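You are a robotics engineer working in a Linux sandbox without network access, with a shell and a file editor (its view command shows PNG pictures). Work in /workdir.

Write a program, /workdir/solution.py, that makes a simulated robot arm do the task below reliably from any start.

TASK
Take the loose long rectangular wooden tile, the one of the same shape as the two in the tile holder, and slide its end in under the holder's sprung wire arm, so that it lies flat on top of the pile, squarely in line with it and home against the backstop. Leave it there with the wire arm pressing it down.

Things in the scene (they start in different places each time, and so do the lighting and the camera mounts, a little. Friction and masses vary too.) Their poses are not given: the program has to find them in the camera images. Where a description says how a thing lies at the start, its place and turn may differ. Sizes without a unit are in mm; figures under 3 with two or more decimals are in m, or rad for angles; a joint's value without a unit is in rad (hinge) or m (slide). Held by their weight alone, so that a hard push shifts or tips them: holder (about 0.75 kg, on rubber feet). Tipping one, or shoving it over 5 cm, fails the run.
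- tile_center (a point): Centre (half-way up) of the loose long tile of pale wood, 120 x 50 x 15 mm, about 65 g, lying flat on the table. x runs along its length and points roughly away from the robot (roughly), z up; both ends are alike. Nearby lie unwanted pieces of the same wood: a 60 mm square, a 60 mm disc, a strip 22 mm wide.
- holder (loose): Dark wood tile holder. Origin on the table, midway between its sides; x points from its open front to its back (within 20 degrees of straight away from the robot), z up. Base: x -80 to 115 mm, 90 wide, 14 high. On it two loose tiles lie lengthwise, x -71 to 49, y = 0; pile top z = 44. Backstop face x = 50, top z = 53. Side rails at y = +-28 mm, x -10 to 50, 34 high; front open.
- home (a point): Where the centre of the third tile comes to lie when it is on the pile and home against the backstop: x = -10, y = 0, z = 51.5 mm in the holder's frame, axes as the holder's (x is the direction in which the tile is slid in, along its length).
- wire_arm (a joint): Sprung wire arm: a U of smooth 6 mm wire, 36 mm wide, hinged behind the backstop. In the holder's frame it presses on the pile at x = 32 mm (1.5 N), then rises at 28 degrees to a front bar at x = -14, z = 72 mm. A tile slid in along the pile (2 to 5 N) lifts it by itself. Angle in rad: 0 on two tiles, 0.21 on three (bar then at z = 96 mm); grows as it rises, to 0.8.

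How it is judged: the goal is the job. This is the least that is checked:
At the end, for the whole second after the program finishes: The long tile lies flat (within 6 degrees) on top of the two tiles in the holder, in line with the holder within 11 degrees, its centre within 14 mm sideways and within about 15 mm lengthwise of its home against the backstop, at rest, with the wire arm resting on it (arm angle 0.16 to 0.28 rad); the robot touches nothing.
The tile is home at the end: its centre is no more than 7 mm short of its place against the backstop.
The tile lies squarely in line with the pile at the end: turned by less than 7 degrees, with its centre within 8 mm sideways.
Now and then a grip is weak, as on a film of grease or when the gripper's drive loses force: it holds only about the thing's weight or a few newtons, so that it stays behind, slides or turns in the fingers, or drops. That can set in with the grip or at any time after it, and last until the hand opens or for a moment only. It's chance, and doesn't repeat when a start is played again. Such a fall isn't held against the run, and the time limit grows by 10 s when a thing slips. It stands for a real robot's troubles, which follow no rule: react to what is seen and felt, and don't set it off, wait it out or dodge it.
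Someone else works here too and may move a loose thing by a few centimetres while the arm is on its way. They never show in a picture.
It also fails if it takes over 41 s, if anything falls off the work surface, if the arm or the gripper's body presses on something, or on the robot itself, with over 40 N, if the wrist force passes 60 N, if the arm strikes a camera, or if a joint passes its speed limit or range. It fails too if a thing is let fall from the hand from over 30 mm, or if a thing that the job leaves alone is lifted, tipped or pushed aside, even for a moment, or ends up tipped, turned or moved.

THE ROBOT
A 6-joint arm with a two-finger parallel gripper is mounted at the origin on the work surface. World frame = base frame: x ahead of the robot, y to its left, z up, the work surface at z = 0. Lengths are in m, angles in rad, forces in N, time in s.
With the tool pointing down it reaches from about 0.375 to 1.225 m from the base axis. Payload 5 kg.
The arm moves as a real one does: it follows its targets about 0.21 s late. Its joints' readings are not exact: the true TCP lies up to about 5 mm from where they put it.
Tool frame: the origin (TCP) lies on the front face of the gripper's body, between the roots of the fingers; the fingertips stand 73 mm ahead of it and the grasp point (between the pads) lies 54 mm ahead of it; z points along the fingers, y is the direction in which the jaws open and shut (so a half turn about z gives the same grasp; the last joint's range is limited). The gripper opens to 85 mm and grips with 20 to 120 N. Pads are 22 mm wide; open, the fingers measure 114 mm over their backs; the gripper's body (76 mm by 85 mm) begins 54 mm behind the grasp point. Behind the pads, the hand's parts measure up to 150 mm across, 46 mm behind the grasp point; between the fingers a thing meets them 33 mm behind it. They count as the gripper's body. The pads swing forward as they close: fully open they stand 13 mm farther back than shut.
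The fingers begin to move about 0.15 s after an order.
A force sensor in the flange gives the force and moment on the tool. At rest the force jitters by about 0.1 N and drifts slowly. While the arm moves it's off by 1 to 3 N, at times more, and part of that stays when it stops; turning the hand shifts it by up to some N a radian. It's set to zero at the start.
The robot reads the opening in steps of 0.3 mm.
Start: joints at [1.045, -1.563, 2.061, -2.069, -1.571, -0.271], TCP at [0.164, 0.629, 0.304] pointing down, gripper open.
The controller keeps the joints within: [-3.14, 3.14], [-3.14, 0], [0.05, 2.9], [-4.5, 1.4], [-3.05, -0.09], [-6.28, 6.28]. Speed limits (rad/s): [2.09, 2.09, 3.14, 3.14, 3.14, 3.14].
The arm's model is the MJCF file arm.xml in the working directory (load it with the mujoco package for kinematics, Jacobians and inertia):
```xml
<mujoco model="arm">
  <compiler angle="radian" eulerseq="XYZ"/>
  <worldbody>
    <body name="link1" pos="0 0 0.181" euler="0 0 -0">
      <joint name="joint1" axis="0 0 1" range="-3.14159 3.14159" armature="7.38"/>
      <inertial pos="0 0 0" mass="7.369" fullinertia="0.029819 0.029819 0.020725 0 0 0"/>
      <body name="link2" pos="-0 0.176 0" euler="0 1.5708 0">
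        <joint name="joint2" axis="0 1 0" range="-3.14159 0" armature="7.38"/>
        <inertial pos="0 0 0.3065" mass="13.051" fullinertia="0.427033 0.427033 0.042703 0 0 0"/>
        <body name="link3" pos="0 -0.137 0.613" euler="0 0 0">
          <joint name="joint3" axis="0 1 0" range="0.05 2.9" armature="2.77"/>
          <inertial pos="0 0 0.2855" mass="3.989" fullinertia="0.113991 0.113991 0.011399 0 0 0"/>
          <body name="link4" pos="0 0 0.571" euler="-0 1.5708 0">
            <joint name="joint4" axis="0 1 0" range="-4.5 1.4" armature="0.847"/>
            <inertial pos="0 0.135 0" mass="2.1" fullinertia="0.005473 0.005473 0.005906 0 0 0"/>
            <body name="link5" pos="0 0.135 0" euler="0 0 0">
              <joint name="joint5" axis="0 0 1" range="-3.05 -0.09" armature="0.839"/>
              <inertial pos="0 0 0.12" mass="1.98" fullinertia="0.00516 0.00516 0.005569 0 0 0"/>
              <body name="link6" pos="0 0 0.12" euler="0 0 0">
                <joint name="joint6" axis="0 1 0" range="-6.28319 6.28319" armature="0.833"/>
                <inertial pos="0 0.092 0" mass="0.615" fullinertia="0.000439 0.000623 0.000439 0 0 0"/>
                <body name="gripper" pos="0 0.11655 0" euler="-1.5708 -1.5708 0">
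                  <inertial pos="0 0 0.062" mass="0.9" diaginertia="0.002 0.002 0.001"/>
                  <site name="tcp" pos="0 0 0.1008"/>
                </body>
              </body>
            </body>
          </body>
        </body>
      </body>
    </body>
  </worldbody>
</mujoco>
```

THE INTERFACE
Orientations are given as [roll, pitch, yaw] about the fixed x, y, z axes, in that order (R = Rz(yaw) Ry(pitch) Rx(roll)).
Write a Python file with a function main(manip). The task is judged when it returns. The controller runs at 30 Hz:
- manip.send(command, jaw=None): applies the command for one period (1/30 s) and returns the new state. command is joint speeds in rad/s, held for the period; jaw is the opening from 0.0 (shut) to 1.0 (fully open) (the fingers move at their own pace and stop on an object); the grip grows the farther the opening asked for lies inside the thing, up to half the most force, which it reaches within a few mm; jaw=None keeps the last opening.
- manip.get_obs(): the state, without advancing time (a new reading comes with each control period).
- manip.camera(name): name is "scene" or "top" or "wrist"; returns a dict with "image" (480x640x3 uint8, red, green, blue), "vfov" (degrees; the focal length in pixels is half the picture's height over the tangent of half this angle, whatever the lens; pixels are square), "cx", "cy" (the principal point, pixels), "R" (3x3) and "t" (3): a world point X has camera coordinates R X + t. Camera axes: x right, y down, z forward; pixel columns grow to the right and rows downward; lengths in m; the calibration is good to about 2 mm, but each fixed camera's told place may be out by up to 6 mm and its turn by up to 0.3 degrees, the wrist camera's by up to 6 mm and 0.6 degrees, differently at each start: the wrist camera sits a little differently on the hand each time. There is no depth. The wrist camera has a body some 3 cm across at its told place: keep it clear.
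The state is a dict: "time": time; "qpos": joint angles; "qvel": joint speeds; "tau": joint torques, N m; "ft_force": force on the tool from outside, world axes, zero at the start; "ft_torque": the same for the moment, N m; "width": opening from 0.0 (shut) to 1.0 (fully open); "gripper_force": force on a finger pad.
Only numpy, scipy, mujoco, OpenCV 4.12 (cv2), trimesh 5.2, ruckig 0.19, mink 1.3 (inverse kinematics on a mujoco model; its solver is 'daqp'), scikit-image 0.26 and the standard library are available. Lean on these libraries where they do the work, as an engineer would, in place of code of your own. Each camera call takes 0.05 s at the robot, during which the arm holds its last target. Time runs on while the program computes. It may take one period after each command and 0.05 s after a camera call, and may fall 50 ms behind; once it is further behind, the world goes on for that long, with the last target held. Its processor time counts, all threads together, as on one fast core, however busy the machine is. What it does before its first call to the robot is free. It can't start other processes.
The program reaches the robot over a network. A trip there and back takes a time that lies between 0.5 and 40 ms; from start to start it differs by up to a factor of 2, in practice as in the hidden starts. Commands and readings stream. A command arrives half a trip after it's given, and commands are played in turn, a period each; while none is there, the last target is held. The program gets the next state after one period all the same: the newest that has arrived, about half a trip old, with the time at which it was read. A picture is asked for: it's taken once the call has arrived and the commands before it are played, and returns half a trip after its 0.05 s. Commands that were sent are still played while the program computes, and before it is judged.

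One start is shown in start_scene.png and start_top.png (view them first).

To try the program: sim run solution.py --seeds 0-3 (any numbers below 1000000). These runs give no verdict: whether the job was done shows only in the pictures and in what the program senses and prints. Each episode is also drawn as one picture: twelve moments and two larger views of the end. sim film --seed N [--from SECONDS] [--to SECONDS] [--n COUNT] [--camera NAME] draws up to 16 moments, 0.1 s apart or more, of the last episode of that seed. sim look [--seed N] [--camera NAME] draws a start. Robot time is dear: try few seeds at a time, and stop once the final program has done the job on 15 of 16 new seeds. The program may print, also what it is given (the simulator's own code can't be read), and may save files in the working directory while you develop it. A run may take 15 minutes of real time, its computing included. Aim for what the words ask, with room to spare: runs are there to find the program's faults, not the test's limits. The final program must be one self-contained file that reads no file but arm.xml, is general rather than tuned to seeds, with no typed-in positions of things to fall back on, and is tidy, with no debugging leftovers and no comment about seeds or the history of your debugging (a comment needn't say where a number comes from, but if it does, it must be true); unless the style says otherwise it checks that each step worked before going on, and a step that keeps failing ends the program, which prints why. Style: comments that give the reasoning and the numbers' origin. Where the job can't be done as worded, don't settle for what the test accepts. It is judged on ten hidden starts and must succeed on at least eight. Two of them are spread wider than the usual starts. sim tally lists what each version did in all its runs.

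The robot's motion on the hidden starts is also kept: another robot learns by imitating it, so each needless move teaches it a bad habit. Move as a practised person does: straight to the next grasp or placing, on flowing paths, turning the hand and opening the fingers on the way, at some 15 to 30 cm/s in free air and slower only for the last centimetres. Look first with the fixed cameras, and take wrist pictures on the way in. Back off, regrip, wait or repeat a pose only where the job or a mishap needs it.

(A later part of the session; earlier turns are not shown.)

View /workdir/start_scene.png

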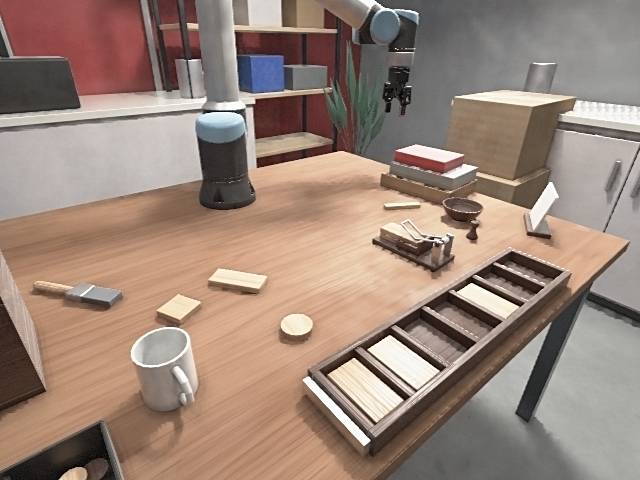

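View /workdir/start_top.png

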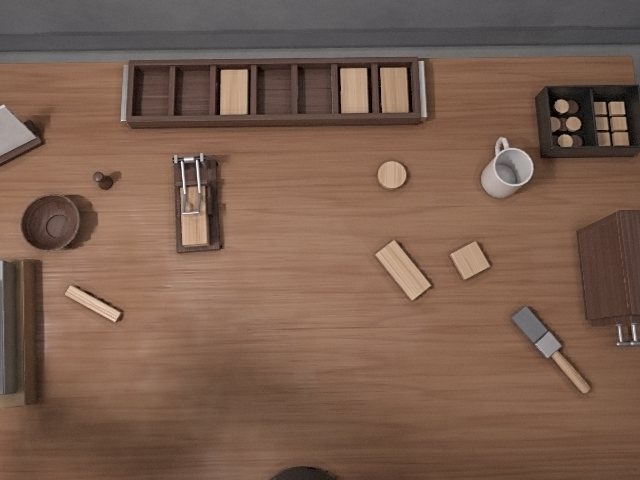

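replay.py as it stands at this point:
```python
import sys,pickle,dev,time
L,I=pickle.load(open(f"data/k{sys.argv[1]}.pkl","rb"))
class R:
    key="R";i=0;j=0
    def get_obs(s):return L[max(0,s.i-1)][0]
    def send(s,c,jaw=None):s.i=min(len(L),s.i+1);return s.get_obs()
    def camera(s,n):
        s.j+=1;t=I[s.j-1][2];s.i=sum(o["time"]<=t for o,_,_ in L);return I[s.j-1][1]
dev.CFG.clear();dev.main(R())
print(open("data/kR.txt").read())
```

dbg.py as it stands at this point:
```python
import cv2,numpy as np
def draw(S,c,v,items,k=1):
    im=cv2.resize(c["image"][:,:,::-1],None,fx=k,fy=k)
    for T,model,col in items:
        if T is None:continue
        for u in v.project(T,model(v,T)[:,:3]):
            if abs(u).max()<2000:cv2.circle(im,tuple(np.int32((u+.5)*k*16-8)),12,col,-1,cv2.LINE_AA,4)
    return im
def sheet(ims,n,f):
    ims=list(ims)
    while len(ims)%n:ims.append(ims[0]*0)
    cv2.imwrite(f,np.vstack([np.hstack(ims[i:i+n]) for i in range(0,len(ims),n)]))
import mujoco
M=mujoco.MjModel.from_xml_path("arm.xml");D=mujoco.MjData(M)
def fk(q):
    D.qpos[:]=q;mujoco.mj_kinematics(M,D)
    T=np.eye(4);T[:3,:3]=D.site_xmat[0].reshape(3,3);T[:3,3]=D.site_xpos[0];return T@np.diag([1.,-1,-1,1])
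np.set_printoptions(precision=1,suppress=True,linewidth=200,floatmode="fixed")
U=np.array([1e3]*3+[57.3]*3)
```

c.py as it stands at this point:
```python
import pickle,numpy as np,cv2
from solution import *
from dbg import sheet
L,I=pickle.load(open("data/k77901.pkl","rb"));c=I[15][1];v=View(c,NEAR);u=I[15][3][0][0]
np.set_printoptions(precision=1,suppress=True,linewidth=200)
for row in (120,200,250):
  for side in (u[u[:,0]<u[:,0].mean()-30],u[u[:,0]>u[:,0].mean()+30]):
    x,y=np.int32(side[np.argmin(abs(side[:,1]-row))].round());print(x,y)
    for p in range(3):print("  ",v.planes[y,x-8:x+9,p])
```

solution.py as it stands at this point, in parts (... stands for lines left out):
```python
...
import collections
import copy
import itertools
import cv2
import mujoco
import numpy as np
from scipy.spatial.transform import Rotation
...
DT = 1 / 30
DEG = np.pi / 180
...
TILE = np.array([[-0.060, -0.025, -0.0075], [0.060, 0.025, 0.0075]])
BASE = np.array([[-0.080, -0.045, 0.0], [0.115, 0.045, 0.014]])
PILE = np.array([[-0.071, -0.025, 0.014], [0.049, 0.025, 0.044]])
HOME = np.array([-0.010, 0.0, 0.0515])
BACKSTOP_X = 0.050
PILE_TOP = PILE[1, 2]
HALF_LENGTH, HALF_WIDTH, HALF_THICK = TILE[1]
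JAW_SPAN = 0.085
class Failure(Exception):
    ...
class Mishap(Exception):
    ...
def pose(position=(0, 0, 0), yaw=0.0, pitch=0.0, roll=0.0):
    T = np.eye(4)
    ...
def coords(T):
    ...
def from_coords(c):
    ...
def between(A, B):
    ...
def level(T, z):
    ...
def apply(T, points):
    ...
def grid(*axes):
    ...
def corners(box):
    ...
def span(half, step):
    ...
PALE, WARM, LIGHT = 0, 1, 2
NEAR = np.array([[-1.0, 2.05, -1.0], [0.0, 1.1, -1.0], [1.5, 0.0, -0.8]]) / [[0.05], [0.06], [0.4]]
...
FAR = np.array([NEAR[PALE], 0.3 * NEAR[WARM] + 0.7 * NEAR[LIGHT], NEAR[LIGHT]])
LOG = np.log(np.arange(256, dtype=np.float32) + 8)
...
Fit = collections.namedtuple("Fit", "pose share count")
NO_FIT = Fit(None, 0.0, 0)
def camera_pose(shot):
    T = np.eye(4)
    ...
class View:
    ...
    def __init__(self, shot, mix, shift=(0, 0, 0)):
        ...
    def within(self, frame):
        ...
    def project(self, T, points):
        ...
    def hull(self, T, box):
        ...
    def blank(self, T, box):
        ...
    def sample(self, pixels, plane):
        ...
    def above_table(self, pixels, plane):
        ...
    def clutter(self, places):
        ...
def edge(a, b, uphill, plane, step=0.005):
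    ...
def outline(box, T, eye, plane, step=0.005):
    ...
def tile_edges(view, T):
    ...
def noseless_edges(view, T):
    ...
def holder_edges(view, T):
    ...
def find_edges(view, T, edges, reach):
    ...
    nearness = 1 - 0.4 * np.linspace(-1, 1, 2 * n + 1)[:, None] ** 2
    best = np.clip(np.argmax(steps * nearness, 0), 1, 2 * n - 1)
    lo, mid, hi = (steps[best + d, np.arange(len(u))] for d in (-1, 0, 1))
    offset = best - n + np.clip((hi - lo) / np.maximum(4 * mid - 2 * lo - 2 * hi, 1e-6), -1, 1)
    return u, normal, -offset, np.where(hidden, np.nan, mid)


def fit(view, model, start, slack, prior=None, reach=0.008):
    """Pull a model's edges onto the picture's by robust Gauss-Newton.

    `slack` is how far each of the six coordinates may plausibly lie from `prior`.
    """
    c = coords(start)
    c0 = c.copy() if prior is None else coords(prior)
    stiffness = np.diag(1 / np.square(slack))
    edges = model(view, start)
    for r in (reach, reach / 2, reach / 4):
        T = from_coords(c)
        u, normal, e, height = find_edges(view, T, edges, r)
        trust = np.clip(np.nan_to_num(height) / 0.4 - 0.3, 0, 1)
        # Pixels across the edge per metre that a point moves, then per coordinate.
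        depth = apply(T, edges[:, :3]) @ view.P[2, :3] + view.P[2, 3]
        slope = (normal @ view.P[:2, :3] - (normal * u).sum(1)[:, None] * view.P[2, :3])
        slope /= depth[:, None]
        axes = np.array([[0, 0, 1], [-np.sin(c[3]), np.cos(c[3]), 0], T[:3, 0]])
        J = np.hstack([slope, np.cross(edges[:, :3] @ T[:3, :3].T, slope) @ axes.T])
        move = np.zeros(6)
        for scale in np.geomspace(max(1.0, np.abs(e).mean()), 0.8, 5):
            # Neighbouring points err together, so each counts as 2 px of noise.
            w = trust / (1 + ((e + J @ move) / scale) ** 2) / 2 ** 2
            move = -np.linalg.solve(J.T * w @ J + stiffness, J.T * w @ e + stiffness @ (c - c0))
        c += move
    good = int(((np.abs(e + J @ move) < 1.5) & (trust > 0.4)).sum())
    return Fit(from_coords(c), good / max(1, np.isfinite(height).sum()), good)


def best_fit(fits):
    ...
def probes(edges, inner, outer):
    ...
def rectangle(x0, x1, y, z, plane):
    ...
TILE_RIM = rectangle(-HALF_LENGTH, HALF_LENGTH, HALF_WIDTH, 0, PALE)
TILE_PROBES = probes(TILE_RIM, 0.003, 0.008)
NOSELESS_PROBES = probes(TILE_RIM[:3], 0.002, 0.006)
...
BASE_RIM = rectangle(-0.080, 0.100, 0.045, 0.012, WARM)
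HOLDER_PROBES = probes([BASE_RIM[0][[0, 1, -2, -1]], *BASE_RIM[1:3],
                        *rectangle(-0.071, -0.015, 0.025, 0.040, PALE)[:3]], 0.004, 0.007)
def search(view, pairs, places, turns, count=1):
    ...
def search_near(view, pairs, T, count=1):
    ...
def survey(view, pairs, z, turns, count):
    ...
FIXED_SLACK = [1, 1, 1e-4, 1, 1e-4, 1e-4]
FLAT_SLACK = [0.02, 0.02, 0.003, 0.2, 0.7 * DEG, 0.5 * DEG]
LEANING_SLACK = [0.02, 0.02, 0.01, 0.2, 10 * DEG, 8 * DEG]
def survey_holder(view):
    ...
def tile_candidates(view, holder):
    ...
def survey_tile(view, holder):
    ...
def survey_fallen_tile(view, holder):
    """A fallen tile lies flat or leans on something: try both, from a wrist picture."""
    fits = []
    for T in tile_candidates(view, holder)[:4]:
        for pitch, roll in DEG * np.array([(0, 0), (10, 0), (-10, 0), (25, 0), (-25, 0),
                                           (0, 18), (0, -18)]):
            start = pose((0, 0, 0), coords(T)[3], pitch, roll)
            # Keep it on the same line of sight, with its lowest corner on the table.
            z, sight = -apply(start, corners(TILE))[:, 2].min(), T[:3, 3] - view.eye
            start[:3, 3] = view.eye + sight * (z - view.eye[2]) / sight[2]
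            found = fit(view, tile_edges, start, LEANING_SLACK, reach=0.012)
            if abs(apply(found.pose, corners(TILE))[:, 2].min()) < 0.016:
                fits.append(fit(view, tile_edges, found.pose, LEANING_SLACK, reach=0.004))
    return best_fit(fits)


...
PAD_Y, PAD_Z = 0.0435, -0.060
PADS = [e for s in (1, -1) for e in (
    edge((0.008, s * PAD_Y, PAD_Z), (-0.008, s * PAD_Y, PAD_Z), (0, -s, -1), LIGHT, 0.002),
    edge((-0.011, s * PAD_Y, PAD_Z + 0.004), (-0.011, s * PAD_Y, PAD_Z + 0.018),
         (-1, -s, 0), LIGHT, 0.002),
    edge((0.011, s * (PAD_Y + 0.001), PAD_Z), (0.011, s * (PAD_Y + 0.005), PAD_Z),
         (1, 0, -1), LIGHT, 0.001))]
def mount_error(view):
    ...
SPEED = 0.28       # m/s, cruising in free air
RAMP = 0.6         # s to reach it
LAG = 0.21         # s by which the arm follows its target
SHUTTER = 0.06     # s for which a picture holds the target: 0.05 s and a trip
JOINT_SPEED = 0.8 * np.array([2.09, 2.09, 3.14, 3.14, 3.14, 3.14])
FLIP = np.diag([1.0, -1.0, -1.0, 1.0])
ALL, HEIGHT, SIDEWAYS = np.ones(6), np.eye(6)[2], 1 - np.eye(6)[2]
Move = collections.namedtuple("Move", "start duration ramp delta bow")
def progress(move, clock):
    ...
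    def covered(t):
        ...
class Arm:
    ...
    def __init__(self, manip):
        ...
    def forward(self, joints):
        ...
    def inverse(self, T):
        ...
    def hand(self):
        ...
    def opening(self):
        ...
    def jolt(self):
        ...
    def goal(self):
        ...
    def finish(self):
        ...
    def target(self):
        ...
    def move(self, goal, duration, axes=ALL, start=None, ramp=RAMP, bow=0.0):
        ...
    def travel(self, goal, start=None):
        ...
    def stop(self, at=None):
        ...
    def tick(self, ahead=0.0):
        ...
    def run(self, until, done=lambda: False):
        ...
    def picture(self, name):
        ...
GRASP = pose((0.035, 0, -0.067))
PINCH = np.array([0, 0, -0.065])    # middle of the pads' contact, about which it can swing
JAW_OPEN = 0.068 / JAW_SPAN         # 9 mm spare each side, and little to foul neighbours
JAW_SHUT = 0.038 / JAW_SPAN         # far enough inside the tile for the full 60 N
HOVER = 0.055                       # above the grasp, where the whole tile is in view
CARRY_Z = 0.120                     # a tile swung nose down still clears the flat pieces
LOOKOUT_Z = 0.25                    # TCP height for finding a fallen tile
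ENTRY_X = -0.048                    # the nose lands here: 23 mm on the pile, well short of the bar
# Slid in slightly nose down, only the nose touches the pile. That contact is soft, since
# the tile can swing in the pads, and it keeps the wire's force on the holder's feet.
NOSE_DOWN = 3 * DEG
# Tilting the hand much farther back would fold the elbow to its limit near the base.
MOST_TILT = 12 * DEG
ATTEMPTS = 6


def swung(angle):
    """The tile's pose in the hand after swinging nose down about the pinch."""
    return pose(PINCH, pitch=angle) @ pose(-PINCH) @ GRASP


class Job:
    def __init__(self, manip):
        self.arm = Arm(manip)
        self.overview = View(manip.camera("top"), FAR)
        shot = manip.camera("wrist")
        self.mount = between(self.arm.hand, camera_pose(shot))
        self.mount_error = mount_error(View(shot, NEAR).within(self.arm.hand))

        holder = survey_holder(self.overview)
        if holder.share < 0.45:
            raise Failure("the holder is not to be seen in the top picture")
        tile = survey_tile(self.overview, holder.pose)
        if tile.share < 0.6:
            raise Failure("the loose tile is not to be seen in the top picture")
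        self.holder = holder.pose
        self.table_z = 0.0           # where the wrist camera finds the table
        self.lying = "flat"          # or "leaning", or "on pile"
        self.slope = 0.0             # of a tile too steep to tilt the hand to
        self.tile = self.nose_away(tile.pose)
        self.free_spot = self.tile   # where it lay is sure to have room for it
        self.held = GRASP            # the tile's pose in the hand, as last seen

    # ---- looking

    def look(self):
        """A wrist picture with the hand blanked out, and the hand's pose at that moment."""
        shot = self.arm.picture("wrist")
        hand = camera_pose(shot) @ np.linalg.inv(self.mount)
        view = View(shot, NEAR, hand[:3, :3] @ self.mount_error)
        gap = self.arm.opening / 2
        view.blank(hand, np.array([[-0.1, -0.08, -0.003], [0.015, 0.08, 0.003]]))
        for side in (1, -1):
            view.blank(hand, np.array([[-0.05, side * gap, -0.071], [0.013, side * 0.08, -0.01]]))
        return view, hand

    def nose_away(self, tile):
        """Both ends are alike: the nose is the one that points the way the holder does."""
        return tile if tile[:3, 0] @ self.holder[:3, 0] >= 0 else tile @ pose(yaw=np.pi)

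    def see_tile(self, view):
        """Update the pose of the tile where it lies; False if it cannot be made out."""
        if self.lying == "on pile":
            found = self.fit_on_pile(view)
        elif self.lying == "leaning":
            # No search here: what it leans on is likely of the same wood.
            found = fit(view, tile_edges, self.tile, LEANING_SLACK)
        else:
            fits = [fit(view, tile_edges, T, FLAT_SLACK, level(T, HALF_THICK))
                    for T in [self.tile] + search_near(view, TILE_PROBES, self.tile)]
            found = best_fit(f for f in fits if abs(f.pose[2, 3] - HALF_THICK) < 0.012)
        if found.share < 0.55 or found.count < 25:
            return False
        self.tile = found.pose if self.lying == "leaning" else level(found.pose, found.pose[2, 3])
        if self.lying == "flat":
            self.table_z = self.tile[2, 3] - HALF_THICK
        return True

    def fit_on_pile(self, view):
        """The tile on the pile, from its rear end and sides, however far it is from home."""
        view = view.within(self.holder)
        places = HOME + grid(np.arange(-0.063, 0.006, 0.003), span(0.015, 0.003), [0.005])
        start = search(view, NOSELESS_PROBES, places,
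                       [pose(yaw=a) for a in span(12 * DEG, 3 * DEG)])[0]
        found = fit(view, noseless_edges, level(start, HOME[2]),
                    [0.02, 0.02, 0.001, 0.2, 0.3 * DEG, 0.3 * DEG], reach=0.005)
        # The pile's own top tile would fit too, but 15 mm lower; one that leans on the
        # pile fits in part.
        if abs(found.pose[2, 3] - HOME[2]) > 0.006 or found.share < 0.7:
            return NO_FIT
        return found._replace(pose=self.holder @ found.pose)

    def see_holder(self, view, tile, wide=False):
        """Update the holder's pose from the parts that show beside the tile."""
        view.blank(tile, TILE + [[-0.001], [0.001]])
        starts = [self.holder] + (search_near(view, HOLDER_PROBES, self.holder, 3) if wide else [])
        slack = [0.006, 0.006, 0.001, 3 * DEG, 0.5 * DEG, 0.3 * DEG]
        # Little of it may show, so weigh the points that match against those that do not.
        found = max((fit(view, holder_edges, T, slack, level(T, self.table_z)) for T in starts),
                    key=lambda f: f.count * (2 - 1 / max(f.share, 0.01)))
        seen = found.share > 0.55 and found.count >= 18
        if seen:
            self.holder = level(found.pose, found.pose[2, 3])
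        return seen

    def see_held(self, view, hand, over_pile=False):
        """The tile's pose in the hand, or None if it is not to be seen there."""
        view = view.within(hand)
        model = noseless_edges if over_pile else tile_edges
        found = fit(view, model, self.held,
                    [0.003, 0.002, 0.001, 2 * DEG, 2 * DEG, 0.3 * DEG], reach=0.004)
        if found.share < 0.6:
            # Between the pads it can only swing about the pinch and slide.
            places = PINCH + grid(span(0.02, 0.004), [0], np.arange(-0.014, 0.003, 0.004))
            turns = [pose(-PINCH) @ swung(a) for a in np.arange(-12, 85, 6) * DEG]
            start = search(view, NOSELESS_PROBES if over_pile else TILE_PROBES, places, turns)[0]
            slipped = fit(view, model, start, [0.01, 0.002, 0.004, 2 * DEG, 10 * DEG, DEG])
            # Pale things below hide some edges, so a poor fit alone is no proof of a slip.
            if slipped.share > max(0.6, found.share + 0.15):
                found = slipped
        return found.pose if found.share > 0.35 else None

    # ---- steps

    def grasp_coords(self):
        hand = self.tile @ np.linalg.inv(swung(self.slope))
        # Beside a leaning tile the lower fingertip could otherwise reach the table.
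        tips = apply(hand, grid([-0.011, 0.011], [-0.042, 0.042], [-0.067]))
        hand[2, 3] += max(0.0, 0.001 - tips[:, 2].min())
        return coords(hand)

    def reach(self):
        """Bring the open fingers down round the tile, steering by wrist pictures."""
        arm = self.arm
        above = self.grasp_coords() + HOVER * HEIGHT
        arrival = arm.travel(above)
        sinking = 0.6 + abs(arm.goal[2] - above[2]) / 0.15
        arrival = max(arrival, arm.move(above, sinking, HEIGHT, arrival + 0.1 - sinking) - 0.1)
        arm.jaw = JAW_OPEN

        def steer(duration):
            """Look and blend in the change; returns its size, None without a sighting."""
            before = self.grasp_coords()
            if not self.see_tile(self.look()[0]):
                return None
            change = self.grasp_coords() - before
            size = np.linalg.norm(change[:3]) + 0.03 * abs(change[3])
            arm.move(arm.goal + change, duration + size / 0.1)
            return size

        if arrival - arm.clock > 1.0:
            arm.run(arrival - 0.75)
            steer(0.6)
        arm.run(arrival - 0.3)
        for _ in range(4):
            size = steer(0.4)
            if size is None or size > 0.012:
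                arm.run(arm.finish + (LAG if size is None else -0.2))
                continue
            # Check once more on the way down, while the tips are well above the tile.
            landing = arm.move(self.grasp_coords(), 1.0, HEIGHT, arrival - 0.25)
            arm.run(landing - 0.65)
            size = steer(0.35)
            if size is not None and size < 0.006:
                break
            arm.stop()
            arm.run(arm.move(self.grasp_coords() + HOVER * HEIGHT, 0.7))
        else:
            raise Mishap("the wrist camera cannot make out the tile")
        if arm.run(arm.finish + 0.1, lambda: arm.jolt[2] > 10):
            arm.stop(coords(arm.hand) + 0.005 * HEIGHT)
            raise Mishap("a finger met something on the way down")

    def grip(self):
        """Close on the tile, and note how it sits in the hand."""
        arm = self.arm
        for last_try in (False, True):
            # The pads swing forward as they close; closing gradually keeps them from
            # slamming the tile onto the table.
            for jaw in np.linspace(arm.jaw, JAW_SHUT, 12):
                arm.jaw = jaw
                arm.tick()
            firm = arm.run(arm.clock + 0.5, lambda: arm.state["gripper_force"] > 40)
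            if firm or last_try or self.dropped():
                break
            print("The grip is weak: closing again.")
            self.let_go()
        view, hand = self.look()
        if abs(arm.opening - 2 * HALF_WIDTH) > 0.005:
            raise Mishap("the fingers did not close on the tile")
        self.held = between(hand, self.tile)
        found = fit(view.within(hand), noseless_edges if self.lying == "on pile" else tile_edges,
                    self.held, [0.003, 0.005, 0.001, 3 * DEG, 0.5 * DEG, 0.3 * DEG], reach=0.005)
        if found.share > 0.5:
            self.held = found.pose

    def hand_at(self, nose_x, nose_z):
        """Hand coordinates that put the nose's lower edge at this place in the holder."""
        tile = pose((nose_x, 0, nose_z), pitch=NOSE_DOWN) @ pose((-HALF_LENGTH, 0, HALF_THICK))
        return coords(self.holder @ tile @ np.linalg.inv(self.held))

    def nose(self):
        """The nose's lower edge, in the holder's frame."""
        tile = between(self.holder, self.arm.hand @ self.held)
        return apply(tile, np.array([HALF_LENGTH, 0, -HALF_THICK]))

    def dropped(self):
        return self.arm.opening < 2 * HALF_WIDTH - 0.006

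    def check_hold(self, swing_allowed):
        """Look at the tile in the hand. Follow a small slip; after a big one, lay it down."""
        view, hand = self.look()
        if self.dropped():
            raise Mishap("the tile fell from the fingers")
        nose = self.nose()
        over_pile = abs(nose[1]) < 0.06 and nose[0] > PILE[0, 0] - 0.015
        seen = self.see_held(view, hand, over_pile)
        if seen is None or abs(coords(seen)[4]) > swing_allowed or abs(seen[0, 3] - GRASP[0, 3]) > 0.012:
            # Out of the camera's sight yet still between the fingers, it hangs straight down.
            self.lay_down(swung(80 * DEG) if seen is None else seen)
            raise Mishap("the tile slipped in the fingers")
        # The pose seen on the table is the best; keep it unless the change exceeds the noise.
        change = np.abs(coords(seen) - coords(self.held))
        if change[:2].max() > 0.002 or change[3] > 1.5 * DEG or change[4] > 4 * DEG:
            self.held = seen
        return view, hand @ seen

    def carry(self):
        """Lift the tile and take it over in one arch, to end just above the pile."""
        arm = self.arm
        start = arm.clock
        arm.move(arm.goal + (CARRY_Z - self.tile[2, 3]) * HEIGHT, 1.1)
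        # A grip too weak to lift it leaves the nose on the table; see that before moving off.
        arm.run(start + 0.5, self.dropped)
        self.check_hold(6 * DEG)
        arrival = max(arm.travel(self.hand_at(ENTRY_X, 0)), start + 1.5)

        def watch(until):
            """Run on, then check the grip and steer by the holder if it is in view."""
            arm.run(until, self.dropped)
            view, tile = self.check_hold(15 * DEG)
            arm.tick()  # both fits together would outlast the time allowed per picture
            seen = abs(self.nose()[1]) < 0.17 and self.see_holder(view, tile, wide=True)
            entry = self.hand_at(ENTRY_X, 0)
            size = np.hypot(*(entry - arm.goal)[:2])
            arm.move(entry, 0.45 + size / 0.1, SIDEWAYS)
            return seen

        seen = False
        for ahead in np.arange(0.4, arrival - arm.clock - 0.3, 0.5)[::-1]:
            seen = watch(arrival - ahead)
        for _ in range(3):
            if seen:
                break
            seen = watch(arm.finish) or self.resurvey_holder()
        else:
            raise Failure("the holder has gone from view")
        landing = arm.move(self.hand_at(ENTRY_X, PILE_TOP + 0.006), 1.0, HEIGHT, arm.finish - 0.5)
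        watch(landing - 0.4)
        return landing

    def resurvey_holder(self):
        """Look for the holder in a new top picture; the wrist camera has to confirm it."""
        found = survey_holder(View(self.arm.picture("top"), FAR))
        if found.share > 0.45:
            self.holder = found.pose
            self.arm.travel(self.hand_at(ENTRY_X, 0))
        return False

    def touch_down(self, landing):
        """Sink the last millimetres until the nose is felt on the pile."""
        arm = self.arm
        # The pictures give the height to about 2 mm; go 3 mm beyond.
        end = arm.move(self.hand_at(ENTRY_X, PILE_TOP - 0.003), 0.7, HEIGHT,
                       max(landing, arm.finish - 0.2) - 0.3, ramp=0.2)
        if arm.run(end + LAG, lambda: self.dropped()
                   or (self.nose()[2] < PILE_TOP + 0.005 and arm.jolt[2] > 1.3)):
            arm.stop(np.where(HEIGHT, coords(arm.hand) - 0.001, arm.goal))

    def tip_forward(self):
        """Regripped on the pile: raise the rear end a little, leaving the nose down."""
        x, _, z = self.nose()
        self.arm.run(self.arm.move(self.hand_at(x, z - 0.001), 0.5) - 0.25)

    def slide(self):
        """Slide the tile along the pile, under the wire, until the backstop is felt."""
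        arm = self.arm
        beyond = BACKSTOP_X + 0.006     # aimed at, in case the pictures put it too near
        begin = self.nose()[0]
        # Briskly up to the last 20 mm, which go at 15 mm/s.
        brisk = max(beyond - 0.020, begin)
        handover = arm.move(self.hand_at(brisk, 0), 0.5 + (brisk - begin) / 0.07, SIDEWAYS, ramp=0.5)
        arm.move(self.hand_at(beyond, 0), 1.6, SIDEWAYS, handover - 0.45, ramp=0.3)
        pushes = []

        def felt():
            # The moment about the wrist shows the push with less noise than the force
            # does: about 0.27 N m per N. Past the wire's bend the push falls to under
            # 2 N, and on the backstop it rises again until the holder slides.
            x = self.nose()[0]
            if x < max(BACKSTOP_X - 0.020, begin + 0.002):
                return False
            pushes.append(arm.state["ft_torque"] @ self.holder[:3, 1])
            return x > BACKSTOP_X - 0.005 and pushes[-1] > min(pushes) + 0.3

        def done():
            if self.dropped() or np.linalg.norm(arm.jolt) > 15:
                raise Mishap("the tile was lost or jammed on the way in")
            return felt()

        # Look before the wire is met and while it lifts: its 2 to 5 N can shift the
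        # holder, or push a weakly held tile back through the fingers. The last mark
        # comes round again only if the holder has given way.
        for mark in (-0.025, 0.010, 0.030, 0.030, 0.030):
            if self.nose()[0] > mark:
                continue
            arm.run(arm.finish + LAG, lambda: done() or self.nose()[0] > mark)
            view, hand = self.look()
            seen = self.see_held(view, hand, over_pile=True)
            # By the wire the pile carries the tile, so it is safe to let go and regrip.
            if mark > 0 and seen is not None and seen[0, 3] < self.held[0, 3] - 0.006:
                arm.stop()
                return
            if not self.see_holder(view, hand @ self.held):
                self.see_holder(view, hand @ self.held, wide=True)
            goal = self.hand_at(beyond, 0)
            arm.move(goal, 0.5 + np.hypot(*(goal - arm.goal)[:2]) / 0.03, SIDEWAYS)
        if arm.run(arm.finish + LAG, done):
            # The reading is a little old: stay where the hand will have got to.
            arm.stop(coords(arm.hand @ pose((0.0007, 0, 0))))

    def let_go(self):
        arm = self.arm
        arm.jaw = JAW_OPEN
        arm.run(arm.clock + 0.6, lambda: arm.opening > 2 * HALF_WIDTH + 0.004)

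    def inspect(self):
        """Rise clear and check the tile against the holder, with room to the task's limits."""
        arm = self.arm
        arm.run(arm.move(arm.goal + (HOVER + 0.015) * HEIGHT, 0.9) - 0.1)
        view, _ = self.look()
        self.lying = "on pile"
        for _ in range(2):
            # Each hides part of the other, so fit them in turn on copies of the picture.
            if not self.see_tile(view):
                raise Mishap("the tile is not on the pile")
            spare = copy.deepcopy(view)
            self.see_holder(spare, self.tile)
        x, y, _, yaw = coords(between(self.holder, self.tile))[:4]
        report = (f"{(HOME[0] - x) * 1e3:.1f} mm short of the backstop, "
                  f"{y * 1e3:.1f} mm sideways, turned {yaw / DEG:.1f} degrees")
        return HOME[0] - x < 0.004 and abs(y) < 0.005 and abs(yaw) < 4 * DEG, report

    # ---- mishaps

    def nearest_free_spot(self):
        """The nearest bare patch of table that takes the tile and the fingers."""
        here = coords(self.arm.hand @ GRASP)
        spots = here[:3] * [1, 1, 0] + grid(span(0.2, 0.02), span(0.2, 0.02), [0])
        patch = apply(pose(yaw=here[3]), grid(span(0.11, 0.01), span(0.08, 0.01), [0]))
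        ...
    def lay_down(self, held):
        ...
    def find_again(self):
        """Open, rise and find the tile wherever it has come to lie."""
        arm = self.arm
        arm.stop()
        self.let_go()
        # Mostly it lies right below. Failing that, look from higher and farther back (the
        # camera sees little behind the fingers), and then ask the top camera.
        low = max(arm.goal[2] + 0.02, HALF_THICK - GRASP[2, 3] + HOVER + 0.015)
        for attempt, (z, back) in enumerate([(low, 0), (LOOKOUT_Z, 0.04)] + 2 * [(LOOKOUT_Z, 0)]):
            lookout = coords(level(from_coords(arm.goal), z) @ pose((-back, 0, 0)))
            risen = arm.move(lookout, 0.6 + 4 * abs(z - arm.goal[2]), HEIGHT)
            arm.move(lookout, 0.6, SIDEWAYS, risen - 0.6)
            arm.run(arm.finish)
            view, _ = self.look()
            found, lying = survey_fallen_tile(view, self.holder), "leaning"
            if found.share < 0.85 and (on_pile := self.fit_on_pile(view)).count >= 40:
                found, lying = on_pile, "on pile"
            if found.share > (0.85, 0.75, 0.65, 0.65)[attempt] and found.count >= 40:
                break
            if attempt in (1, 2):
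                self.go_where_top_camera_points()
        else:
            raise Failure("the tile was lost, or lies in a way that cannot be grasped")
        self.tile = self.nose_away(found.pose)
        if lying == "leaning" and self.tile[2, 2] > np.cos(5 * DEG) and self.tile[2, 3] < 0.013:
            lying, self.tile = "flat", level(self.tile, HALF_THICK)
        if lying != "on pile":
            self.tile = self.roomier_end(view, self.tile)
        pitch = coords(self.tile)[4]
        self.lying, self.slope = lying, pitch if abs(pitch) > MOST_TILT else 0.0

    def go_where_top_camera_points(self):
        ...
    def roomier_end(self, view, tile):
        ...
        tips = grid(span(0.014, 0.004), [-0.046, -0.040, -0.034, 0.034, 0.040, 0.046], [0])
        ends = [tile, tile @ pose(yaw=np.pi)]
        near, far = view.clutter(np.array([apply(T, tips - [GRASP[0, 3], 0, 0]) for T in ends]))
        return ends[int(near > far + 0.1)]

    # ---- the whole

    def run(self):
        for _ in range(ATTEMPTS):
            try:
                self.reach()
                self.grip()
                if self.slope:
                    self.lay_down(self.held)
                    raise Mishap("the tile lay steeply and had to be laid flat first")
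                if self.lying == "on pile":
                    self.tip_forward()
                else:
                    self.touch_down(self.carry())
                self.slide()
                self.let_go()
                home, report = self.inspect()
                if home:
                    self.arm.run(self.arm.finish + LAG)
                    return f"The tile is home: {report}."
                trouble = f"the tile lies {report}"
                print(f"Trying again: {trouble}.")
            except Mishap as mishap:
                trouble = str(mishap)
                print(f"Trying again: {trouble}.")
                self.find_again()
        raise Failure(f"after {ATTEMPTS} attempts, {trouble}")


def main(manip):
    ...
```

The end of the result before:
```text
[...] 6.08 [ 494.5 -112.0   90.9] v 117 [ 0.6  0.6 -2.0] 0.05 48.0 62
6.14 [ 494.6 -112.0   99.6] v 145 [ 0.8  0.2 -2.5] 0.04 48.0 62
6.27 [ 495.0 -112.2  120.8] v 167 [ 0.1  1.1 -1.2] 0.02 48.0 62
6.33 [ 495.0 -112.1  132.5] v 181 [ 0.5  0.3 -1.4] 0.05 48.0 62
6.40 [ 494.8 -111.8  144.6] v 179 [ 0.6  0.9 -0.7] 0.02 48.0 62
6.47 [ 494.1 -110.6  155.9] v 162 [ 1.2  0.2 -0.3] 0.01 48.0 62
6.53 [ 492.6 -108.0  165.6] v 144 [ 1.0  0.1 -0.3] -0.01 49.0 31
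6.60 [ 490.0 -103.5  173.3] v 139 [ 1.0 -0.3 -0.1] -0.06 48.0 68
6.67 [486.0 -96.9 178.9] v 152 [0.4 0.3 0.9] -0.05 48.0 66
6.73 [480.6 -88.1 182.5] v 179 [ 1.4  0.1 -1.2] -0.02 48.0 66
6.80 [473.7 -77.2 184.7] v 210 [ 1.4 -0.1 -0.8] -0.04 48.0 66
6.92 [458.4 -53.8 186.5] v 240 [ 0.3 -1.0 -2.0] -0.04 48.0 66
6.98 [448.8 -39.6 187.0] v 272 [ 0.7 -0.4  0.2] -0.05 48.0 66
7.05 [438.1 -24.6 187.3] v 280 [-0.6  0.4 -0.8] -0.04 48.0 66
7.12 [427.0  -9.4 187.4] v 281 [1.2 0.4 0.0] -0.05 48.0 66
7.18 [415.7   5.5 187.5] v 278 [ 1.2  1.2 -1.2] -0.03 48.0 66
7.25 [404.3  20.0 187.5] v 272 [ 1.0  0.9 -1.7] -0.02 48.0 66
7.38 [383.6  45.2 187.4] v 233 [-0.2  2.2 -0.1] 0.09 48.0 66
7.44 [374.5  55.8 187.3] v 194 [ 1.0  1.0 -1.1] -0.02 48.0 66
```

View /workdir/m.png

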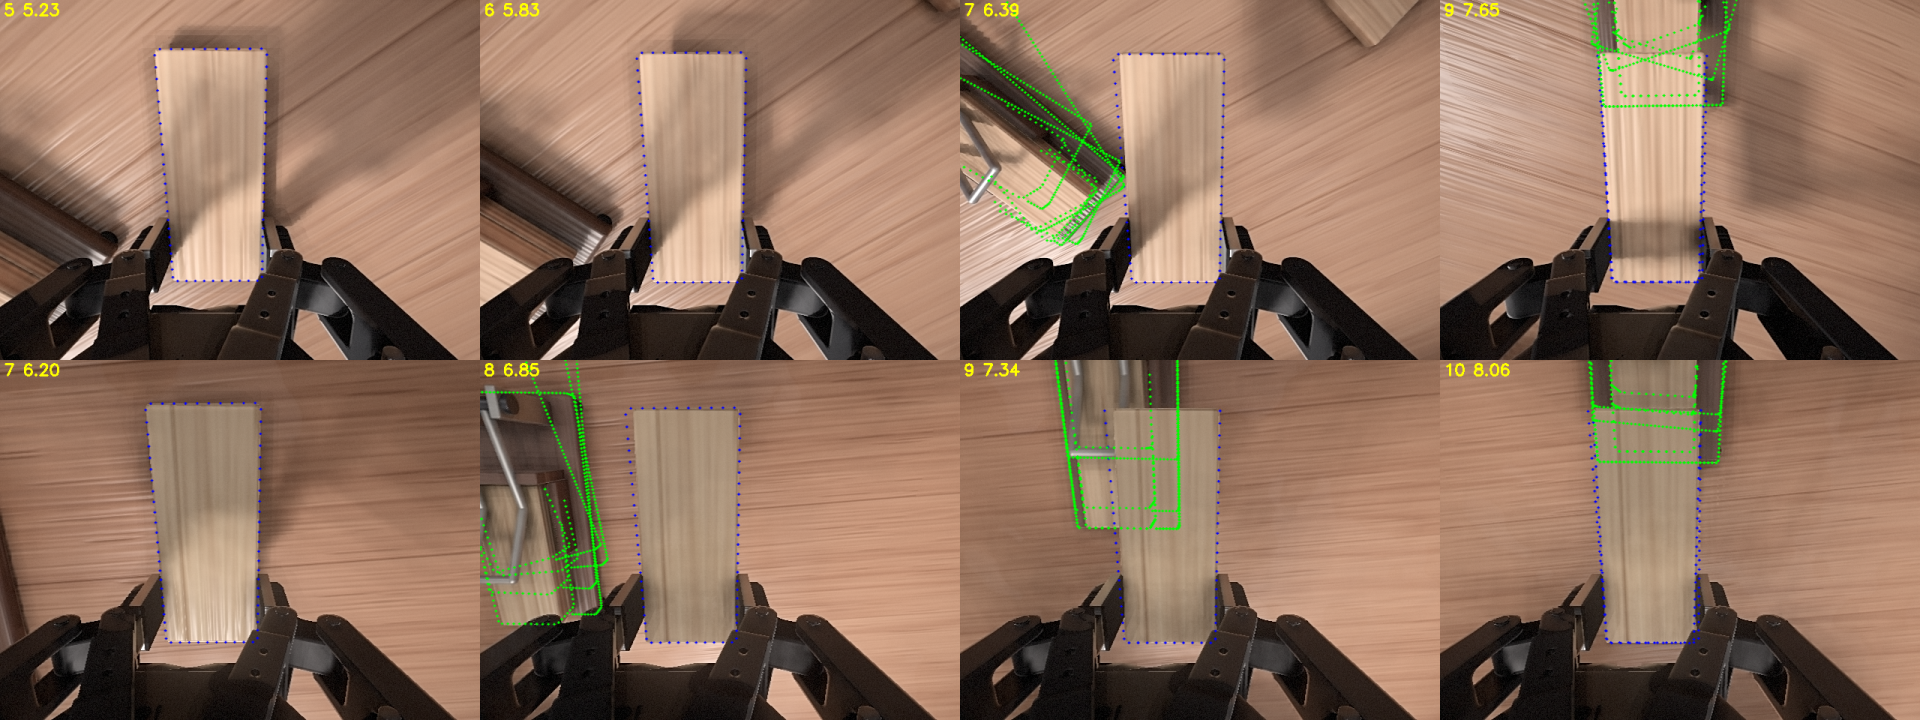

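```bash
cd /workdir; python - <<'E'
s=open("solution.py").read()
def rep(a,b):
    global s
    assert s.count(a)==1,(s.count(a),a)
    s=s.replace(a,b)
def block(a,b,new):
    i=s.index(a);rep(s[i:s.index(b,i)],new)
rep("prior=None, reach=0.008):","prior=None, reach=0.008, tolerance=1.5):")
rep("may plausibly lie from `prior`.\n","may plausibly lie from `prior`.\n    A point matches if it ends within `tolerance` pixels of a step.\n")
rep("np.abs(e).mean()), 0.8, 5)","np.abs(e).mean()), 0.55 * tolerance, 5)")
rep("np.abs(e + J @ move) < 1.5)","np.abs(e + J @ move) < tolerance)")
rep('''        found = fit(view, noseless_edges, level(start, HOME[2]),
                    [0.02, 0.02, 0.001, 0.2, 0.3 * DEG, 0.3 * DEG], reach=0.005)''','''        # Against the dark base the tile's colour spreads a pixel or two past its edge.
        found = fit(view, noseless_edges, level(start, HOME[2]),
                    [0.02, 0.02, 0.001, 0.2, 0.3 * DEG, 0.3 * DEG], tolerance=2.8)''')
rep("        if found.share < 0.6:\n","        if found.share < 0.8:\n")
rep('''            slipped = fit(view, model, start, [0.01, 0.002, 0.004, 2 * DEG, 10 * DEG, DEG])
''','''            slipped = max((fit(view, model, T, [0.01, 0.002, 0.004, 2 * DEG, 10 * DEG, DEG])
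                           for T in (self.held, start)), key=lambda f: f.share)
''')
rep("change[:2].max() > 0.002 or","change[:3].max() > 0.002 or")
rep("NOSE_DOWN = 3 * DEG","NOSE_DOWN = 3.5 * DEG")
rep('''        if arm.run(end + LAG, lambda: self.dropped()
                   or (self.nose()[2] < PILE_TOP + 0.005 and arm.jolt[2] > 1.3)):''','''
        def felt():
            # Higher up the arm is still braking, which upsets the sensor by about 1 N.
            return arm.jolt[2] > (1.3 if self.nose()[2] < PILE_TOP + 0.005 else 3.0)

        if arm.run(end + LAG, lambda: self.dropped() or felt()):''')
rep('''            if abs(apply(found.pose, corners(TILE))[:, 2].min()) < 0.016:
                fits.append(fit(view, tile_edges, found.pose, LEANING_SLACK, reach=0.004))
''','''            found = fit(view, tile_edges, found.pose, LEANING_SLACK, reach=0.004)
            # It has to rest on the table; rolled far enough it would also match the strip.
            lowest = apply(found.pose, corners(TILE))[:, 2].min()
            if -0.008 < lowest < 0.018 and abs(coords(found.pose)[5]) < 30 * DEG:
                fits.append(found)
''')
rep('''            if found.share < 0.85 and (on_pile := self.fit_on_pile(view)).count >= 40:
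''','''            on_pile = self.fit_on_pile(view)
            if found.share < 0.85 and on_pile.share > found.share:
''')
block("    def inspect(self):","    # ---- mishaps",'''    def inspect(self):
        """Rise clear and see how the tile lies on the pile."""
        arm = self.arm
        arm.run(arm.move(arm.goal + (HOVER + 0.015) * HEIGHT, 0.9) - 0.1)
        view, _ = self.look()
        self.lying = "on pile"
        if not self.see_tile(view):
            raise Mishap("the tile is not on the pile")
        self.see_holder(view, self.tile)

    def placement(self):
        """Whether the tile is home, with room to spare of the 7 mm, 8 mm and 7 degrees
        allowed, and the figures in words."""
        x, y, _, yaw = coords(between(self.holder, self.tile))[:4]
        home = HOME[0] - x < 0.004 and abs(y) < 0.005 and abs(yaw) < 4 * DEG
        return home, (f"{(HOME[0] - x) * 1e3:.1f} mm short of the backstop, "
                      f"{y * 1e3:.1f} mm sideways, turned {yaw / DEG:.1f} degrees")

''')
block("    def run(self):\n        for _ in range(ATT","def main(",'''    def attempt(self):
        self.reach()
        self.grip()
        if self.slope:
            self.lay_down(self.held)
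            raise Mishap("the tile lay steeply and had to be laid flat first")
        if self.lying == "on pile":
            self.tip_forward()
        else:
            self.touch_down(self.carry())
        self.slide()
        self.let_go()
        self.inspect()

    def run(self):
        for _ in range(ATTEMPTS):
            try:
                self.attempt()
            except Mishap as mishap:
                trouble = str(mishap)
                print(f"Mishap: {trouble}.")
                self.find_again()
            if self.lying == "on pile":
                home, figures = self.placement()
                if home:
                    self.arm.run(self.arm.finish + LAG)
                    return f"The tile is home: {figures}."
                trouble = f"the tile lies {figures}"
                print(f"Not home yet: {trouble}.")
        raise Failure(f"after {ATTEMPTS} attempts, {trouble}")


''')
open("solution.py","w").write(s)
E
cp old/k*.pkl data/; for k in 77901 99872 92657 3266 36864 56473; do python replay.py $k 2>&1| grep -E "held|home|Mishap|rror|#1[3-9] tile"|cut -c1-80; echo; done
cat > c.py <<'E'
# on-pile fit against every logged picture taken with open fingers near the holder
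import pickle,glob,re,numpy as np,solution as S
from dbg import *
for f in sorted(glob.glob("old/k*.txt")):
    if "kR" in f:continue
    L,I=pickle.load(open(f[:-3]+"pkl","rb"));t=open(f).read()
    class R:
        j=0
        def get_obs(s):return s.o
        def send(s,c,jaw=None):return s.o
        def camera(s,n):return I[s.j][1] if s.j else I[n=="wrist"][1]
    r=R();r.o=L[0][0];j=S.Job(r);h=np.array(re.findall(r"holder True \[([^\]]*)\]",t)[-1].split(),float)/U;j.holder=S.from_coords(h)
    for i,(n,c,tt,_) in enumerate(I):
        o=min(L,key=lambda l:abs(l[0]["time"]-tt))[0]
        if n=="wrist" and tt>9 and o["width"]>.7:
            r.j=i;j.arm.state=r.o=o;v,_=j.look();a=j.fit_on_pile(v);b=S.survey_fallen_tile(v,j.holder)
            print(f,i,"pile %.2f"%a.share,a.pose is not None and (S.coords(S.between(j.holder,a.pose))*U)[:4],"fallen %.2f"%b.share,b.pose is not None and (S.coords(b.pose)*U)[2:])
E
python c.py
```

```text
The tile is home: 1.6 mm short of the backstop, -0.1 mm sideways, turned 0.2 deg
      held [ 35.0  -0.0 -67.8   0.2  -0.0   0.0] 1.0
6.08   #6 held [ 35.0   0.0 -67.9   0.1  -0.0   0.0] 1.0 48
6.91   #7 held [ 35.1   0.2 -68.3   0.1   0.3   0.0] 1.0 48
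7.40   #8 held [ 35.1   0.1 -68.2   0.1   0.1   0.0] 1.0 48
7.90   #9 held [ 35.1   0.1 -68.1   0.2  -0.6   0.0] 0.9 43
8.49   #10 held [ 35.7   0.0 -68.0   0.1   0.2   0.0] 1.0 38
9.22   #11 held [ 35.8   0.0 -67.9   0.1   0.1   0.0] 1.0 38
10.81   #12 held [ 35.4  -0.1 -67.2   0.0  -1.6   0.0] 1.0 38
11.33   #13 held [ 36.1  -0.2 -66.9   0.3  -1.0   0.0] 1.0 38
11.63   #14 held [ 35.8  -0.2 -67.0   0.3  -1.0   0.0] 0.87 33
13.46   #15 tile True [486.6 227.8  54.0  15.6   0.0   0.0] 1.0 58

The tile is home: 1.2 mm short of the backstop, -0.3 mm sideways, turned 0.1 deg
      held [ 35.3  -0.3 -67.7   0.3   0.2  -0.0] 0.94
5.77   #6 held [ 34.4  -0.3 -71.5   0.5   5.0  -0.2] 0.94 45
6.33   #7 held [ 34.0   0.5 -72.3   0.0   5.4  -0.2] 1.0 48
6.83   #8 held [ 34.3   0.3 -72.2   0.3   5.7  -0.2] 0.84 32
7.58   #9 held [ 34.0   0.3 -72.0  -0.1   4.8  -0.2] 1.0 38
8.92   #10 held [ 34.5  -0.1 -71.4   0.1   4.8  -0.1] 1.0 38
9.44   #11 held [ 34.7  -0.2 -71.3   0.2   5.0  -0.1] 1.0 38
9.78   #12 held [ 34.7  -0.2 -71.3   0.1   5.2  -0.2] 0.87 33
11.70   #13 tile True [538.0   7.1  52.6  20.1   0.0   0.0] 1.0 58

The tile is home: 1.3 mm short of the backstop, 0.0 mm sideways, turned 0.3 degr
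      held [ 35.0  -0.3 -67.7   0.2   0.0   0.0] 1.0
6.14   #7 held [ 35.1  -0.4 -67.9   0.4   0.5   0.0] 1.0 48
6.80   #8 held [ 34.2  -0.2 -73.1  -0.1   5.5   0.0] 1.0 50
7.28   #9 held [ 33.7  -0.1 -73.2  -0.3   5.4   0.0] 0.82 31
8.01   #10 held [ 33.5  -0.2 -73.2  -0.2   5.1   0.0] 1.0 38
9.26   #11 held [ 34.0  -0.2 -72.9  -0.3   4.7   0.0] 1.0 38
9.78   #12 held [ 33.7  -0.2 -72.7  -0.3   4.6   0.1] 0.97 37
10.13   #13 held [ 33.7  -0.2 -72.6  -0.4   4.6   0.1] 0.87 33
11.82   #14 tile True [479.4  67.4  52.3  -4.5   0.0   0.0] 0.98 57

The tile is home: 0.1 mm short of the backstop, -0.0 mm sideways, turned -0.1 de
      held [ 35.3   0.0 -67.7   0.3   0.1   0.0] 1.0
6.72   #6 held [ 35.3   0.0 -68.0   0.2   0.4   0.0] 1.0 48
7.55   #7 held [ 35.2   0.0 -68.1   0.3   0.4   0.0] 0.98 47
8.08   #8 held [ 35.2  -0.0 -68.1   0.3   0.3   0.0] 0.96 46
8.57   #9 held [ 35.2  -0.1 -68.2   0.4   0.4   0.0] 0.98 47
9.07   #10 held [ 35.3  -0.1 -68.1   0.4   0.4   0.0] 1.0 48
9.80   #11 held [ 34.9  -0.1 -68.2   0.3   0.1   0.0] 1.0 38
11.40   #12 held [ 35.0  -0.0 -67.5   0.2  -1.1   0.0] 1.0 38
11.89   #13 held [ 35.2   0.0 -67.3   0.1  -1.2   0.0] 1.0 38
12.22   #14 held [ 35.2   0.0 -67.2   0.0  -1.1   0.0] 0.92 35
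14.18   #15 tile True [569.4 161.9  52.2   4.3   0.0   0.0] 1.0 58

The tile is home: 0.6 mm short of the backstop, -0.2 mm sideways, turned 0.1 deg
      held [ 34.3  -0.1 -67.5   0.3   0.0  -0.0] 1.0
6.35   #6 held [ 34.2  -0.1 -67.6   0.3   0.0  -0.0] 1.0 48
6.84   #7 held [ 34.2  -0.3 -67.9   0.5   0.4  -0.0] 1.0 48
7.33   #8 held [ 34.1  -0.2 -67.9   0.3   0.3  -0.0] 0.94 45
7.82   #9 held [ 34.2  -0.2 -67.9   0.6   0.5  -0.0] 0.92 44
8.30   #10 held [ 34.1  -0.2 -67.8   0.4   0.1  -0.0] 1.0 48
9.09   #11 held [ 33.7  -0.2 -67.8   0.3  -0.4  -0.0] 1.0 38
10.64   #12 held [ 34.1  -0.1 -67.1   0.2  -1.3  -0.0] 1.0 38
11.17   #13 held [ 34.3  -0.2 -66.7   0.2  -1.5  -0.0] 1.0 38
11.45   #14 held [ 34.2  -0.3 -66.7   0.3  -1.5  -0.0] 0.92 35
13.34   #15 tile True [551.1 139.9  53.9 -13.5   0.0   0.0] 1.0 58

The tile is home: 1.3 mm short of the backstop, 0.1 mm sideways, turned -0.1 deg
      held [ 35.0   0.0 -67.5   0.1   0.2   0.0] 1.0
6.38   #6 held [ 35.0   0.1 -67.8   0.1   0.5   0.0] 1.0 48
7.17   #7 held [ 35.1   0.6 -68.0  -0.3   0.9   0.0] 0.83 40
7.71   #8 held [ 34.9   0.2 -68.0  -0.1   0.6   0.0] 0.92 44
8.20   #9 held [ 34.8   0.2 -67.9  -0.2   0.4   0.0] 0.88 42
8.70   #10 held [ 35.1  -0.0 -68.3  -0.3   1.3   0.0] 0.95 36
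9.49   #11 held [ 34.6  -0.1 -67.9   0.1  -0.1   0.0] 0.95 36
11.08   #12 held [ 34.6  -0.0 -67.1   0.1  -1.1   0.0] 1.0 38
11.58   #13 held [ 34.9  -0.1 -66.9   0.2  -1.0   0.0] 1.0 38
11.91   #14 held [ 34.8  -0.0 -67.0   0.1  -1.0   0.0] 0.92 35
13.87   #15 tile True [502.2 253.9  52.3  -6.6   0.0   0.0] 1.0 58

old/k34894.txt 11 pile 0.00 False fallen 0.92 [ 29.3  -4.6 -26.9   0.7]
old/k34894.txt 12 pile 0.00 False fallen 0.92 [ 32.0  -4.6 -24.5   0.1]
old/k34894.txt 13 pile 0.00 False fallen 0.93 [ 32.2  -4.5 -24.4  -0.0]
old/k34894.txt 15 pile 0.00 False fallen 1.00 [ 8.0 -4.5  0.2  0.3]
old/k34894.txt 16 pile 0.00 False fallen 1.00 [ 8.7 -4.5 -0.2  0.6]
old/k34894.txt 17 pile 0.00 False fallen 1.00 [ 9.0 -4.6  0.5 -0.3]
old/k34894.txt 25 pile 0.98 [-10.2  -0.1  52.7   0.2] fallen 0.56 [ 27.2  81.9 -10.3  10.8]
old/k5246.txt 15 pile 0.93 [-10.2   0.1  53.6   0.1] fallen 0.59 [ 10.2 -86.6   0.6   5.0]
old/k73048.txt 13 pile 0.00 False fallen 0.92 [ 34.3 -16.3 -27.5  -0.4]
old/k73048.txt 14 pile 0.00 False fallen 0.91 [ 34.5 -16.4 -27.5  -0.7]
old/k73048.txt 15 pile 0.00 False fallen 0.86 [ 34.6 -16.4 -27.4   0.5]
old/k73048.txt 17 pile 1.00 [-15.7  12.8  51.5   0.2] fallen 1.00 [  9.3 -16.3  -2.7   0.4]
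old/k73048.txt 18 pile 0.82 [-17.4  13.1  51.4   1.2] fallen 0.99 [  9.8 -16.4  -2.6   0.7]
old/k73048.txt 19 pile 0.00 False fallen 1.00 [  9.6 -16.4  -1.4  -0.1]
old/k73048.txt 27 pile 1.00 [-10.7  -0.3  52.8  -0.1] fallen 0.35 [ 32.4 -11.7  19.3  -3.2]
old/k79732.txt 9 pile 0.00 False fallen 1.00 [ 8.9  9.1  0.2 -0.8]
old/k79732.txt 10 pile 0.00 False fallen 1.00 [ 8.8  9.1  0.3 -1.0]
old/k79732.txt 11 pile 0.00 False fallen 1.00 [ 8.7  9.1 -0.1 -0.0]
old/k79732.txt 20 pile 0.97 [-10.3   0.2  52.4  -0.1] fallen 0.70 [ 21.7 -72.0  -0.6  16.1]
old/k86125.txt 13 pile 1.00 [-49.7  -0.5  52.2   0.2] fallen 0.69 [ 33.8 -14.5  18.0  -6.6]
old/k86125.txt 14 pile 1.00 [-49.4  -0.4  52.3   0.2] fallen 0.69 [ 37.4 -14.4  19.3  -4.9]
old/k86125.txt 15 pile 1.00 [-48.6  -0.3  52.6   0.2] fallen 0.65 [ 38.2 -16.6 -23.4  -1.8]
old/k86125.txt 18 pile 1.00 [-10.4  -0.0  52.7  -0.6] fallen 0.55 [32.5 68.9 -3.1 11.1]
```

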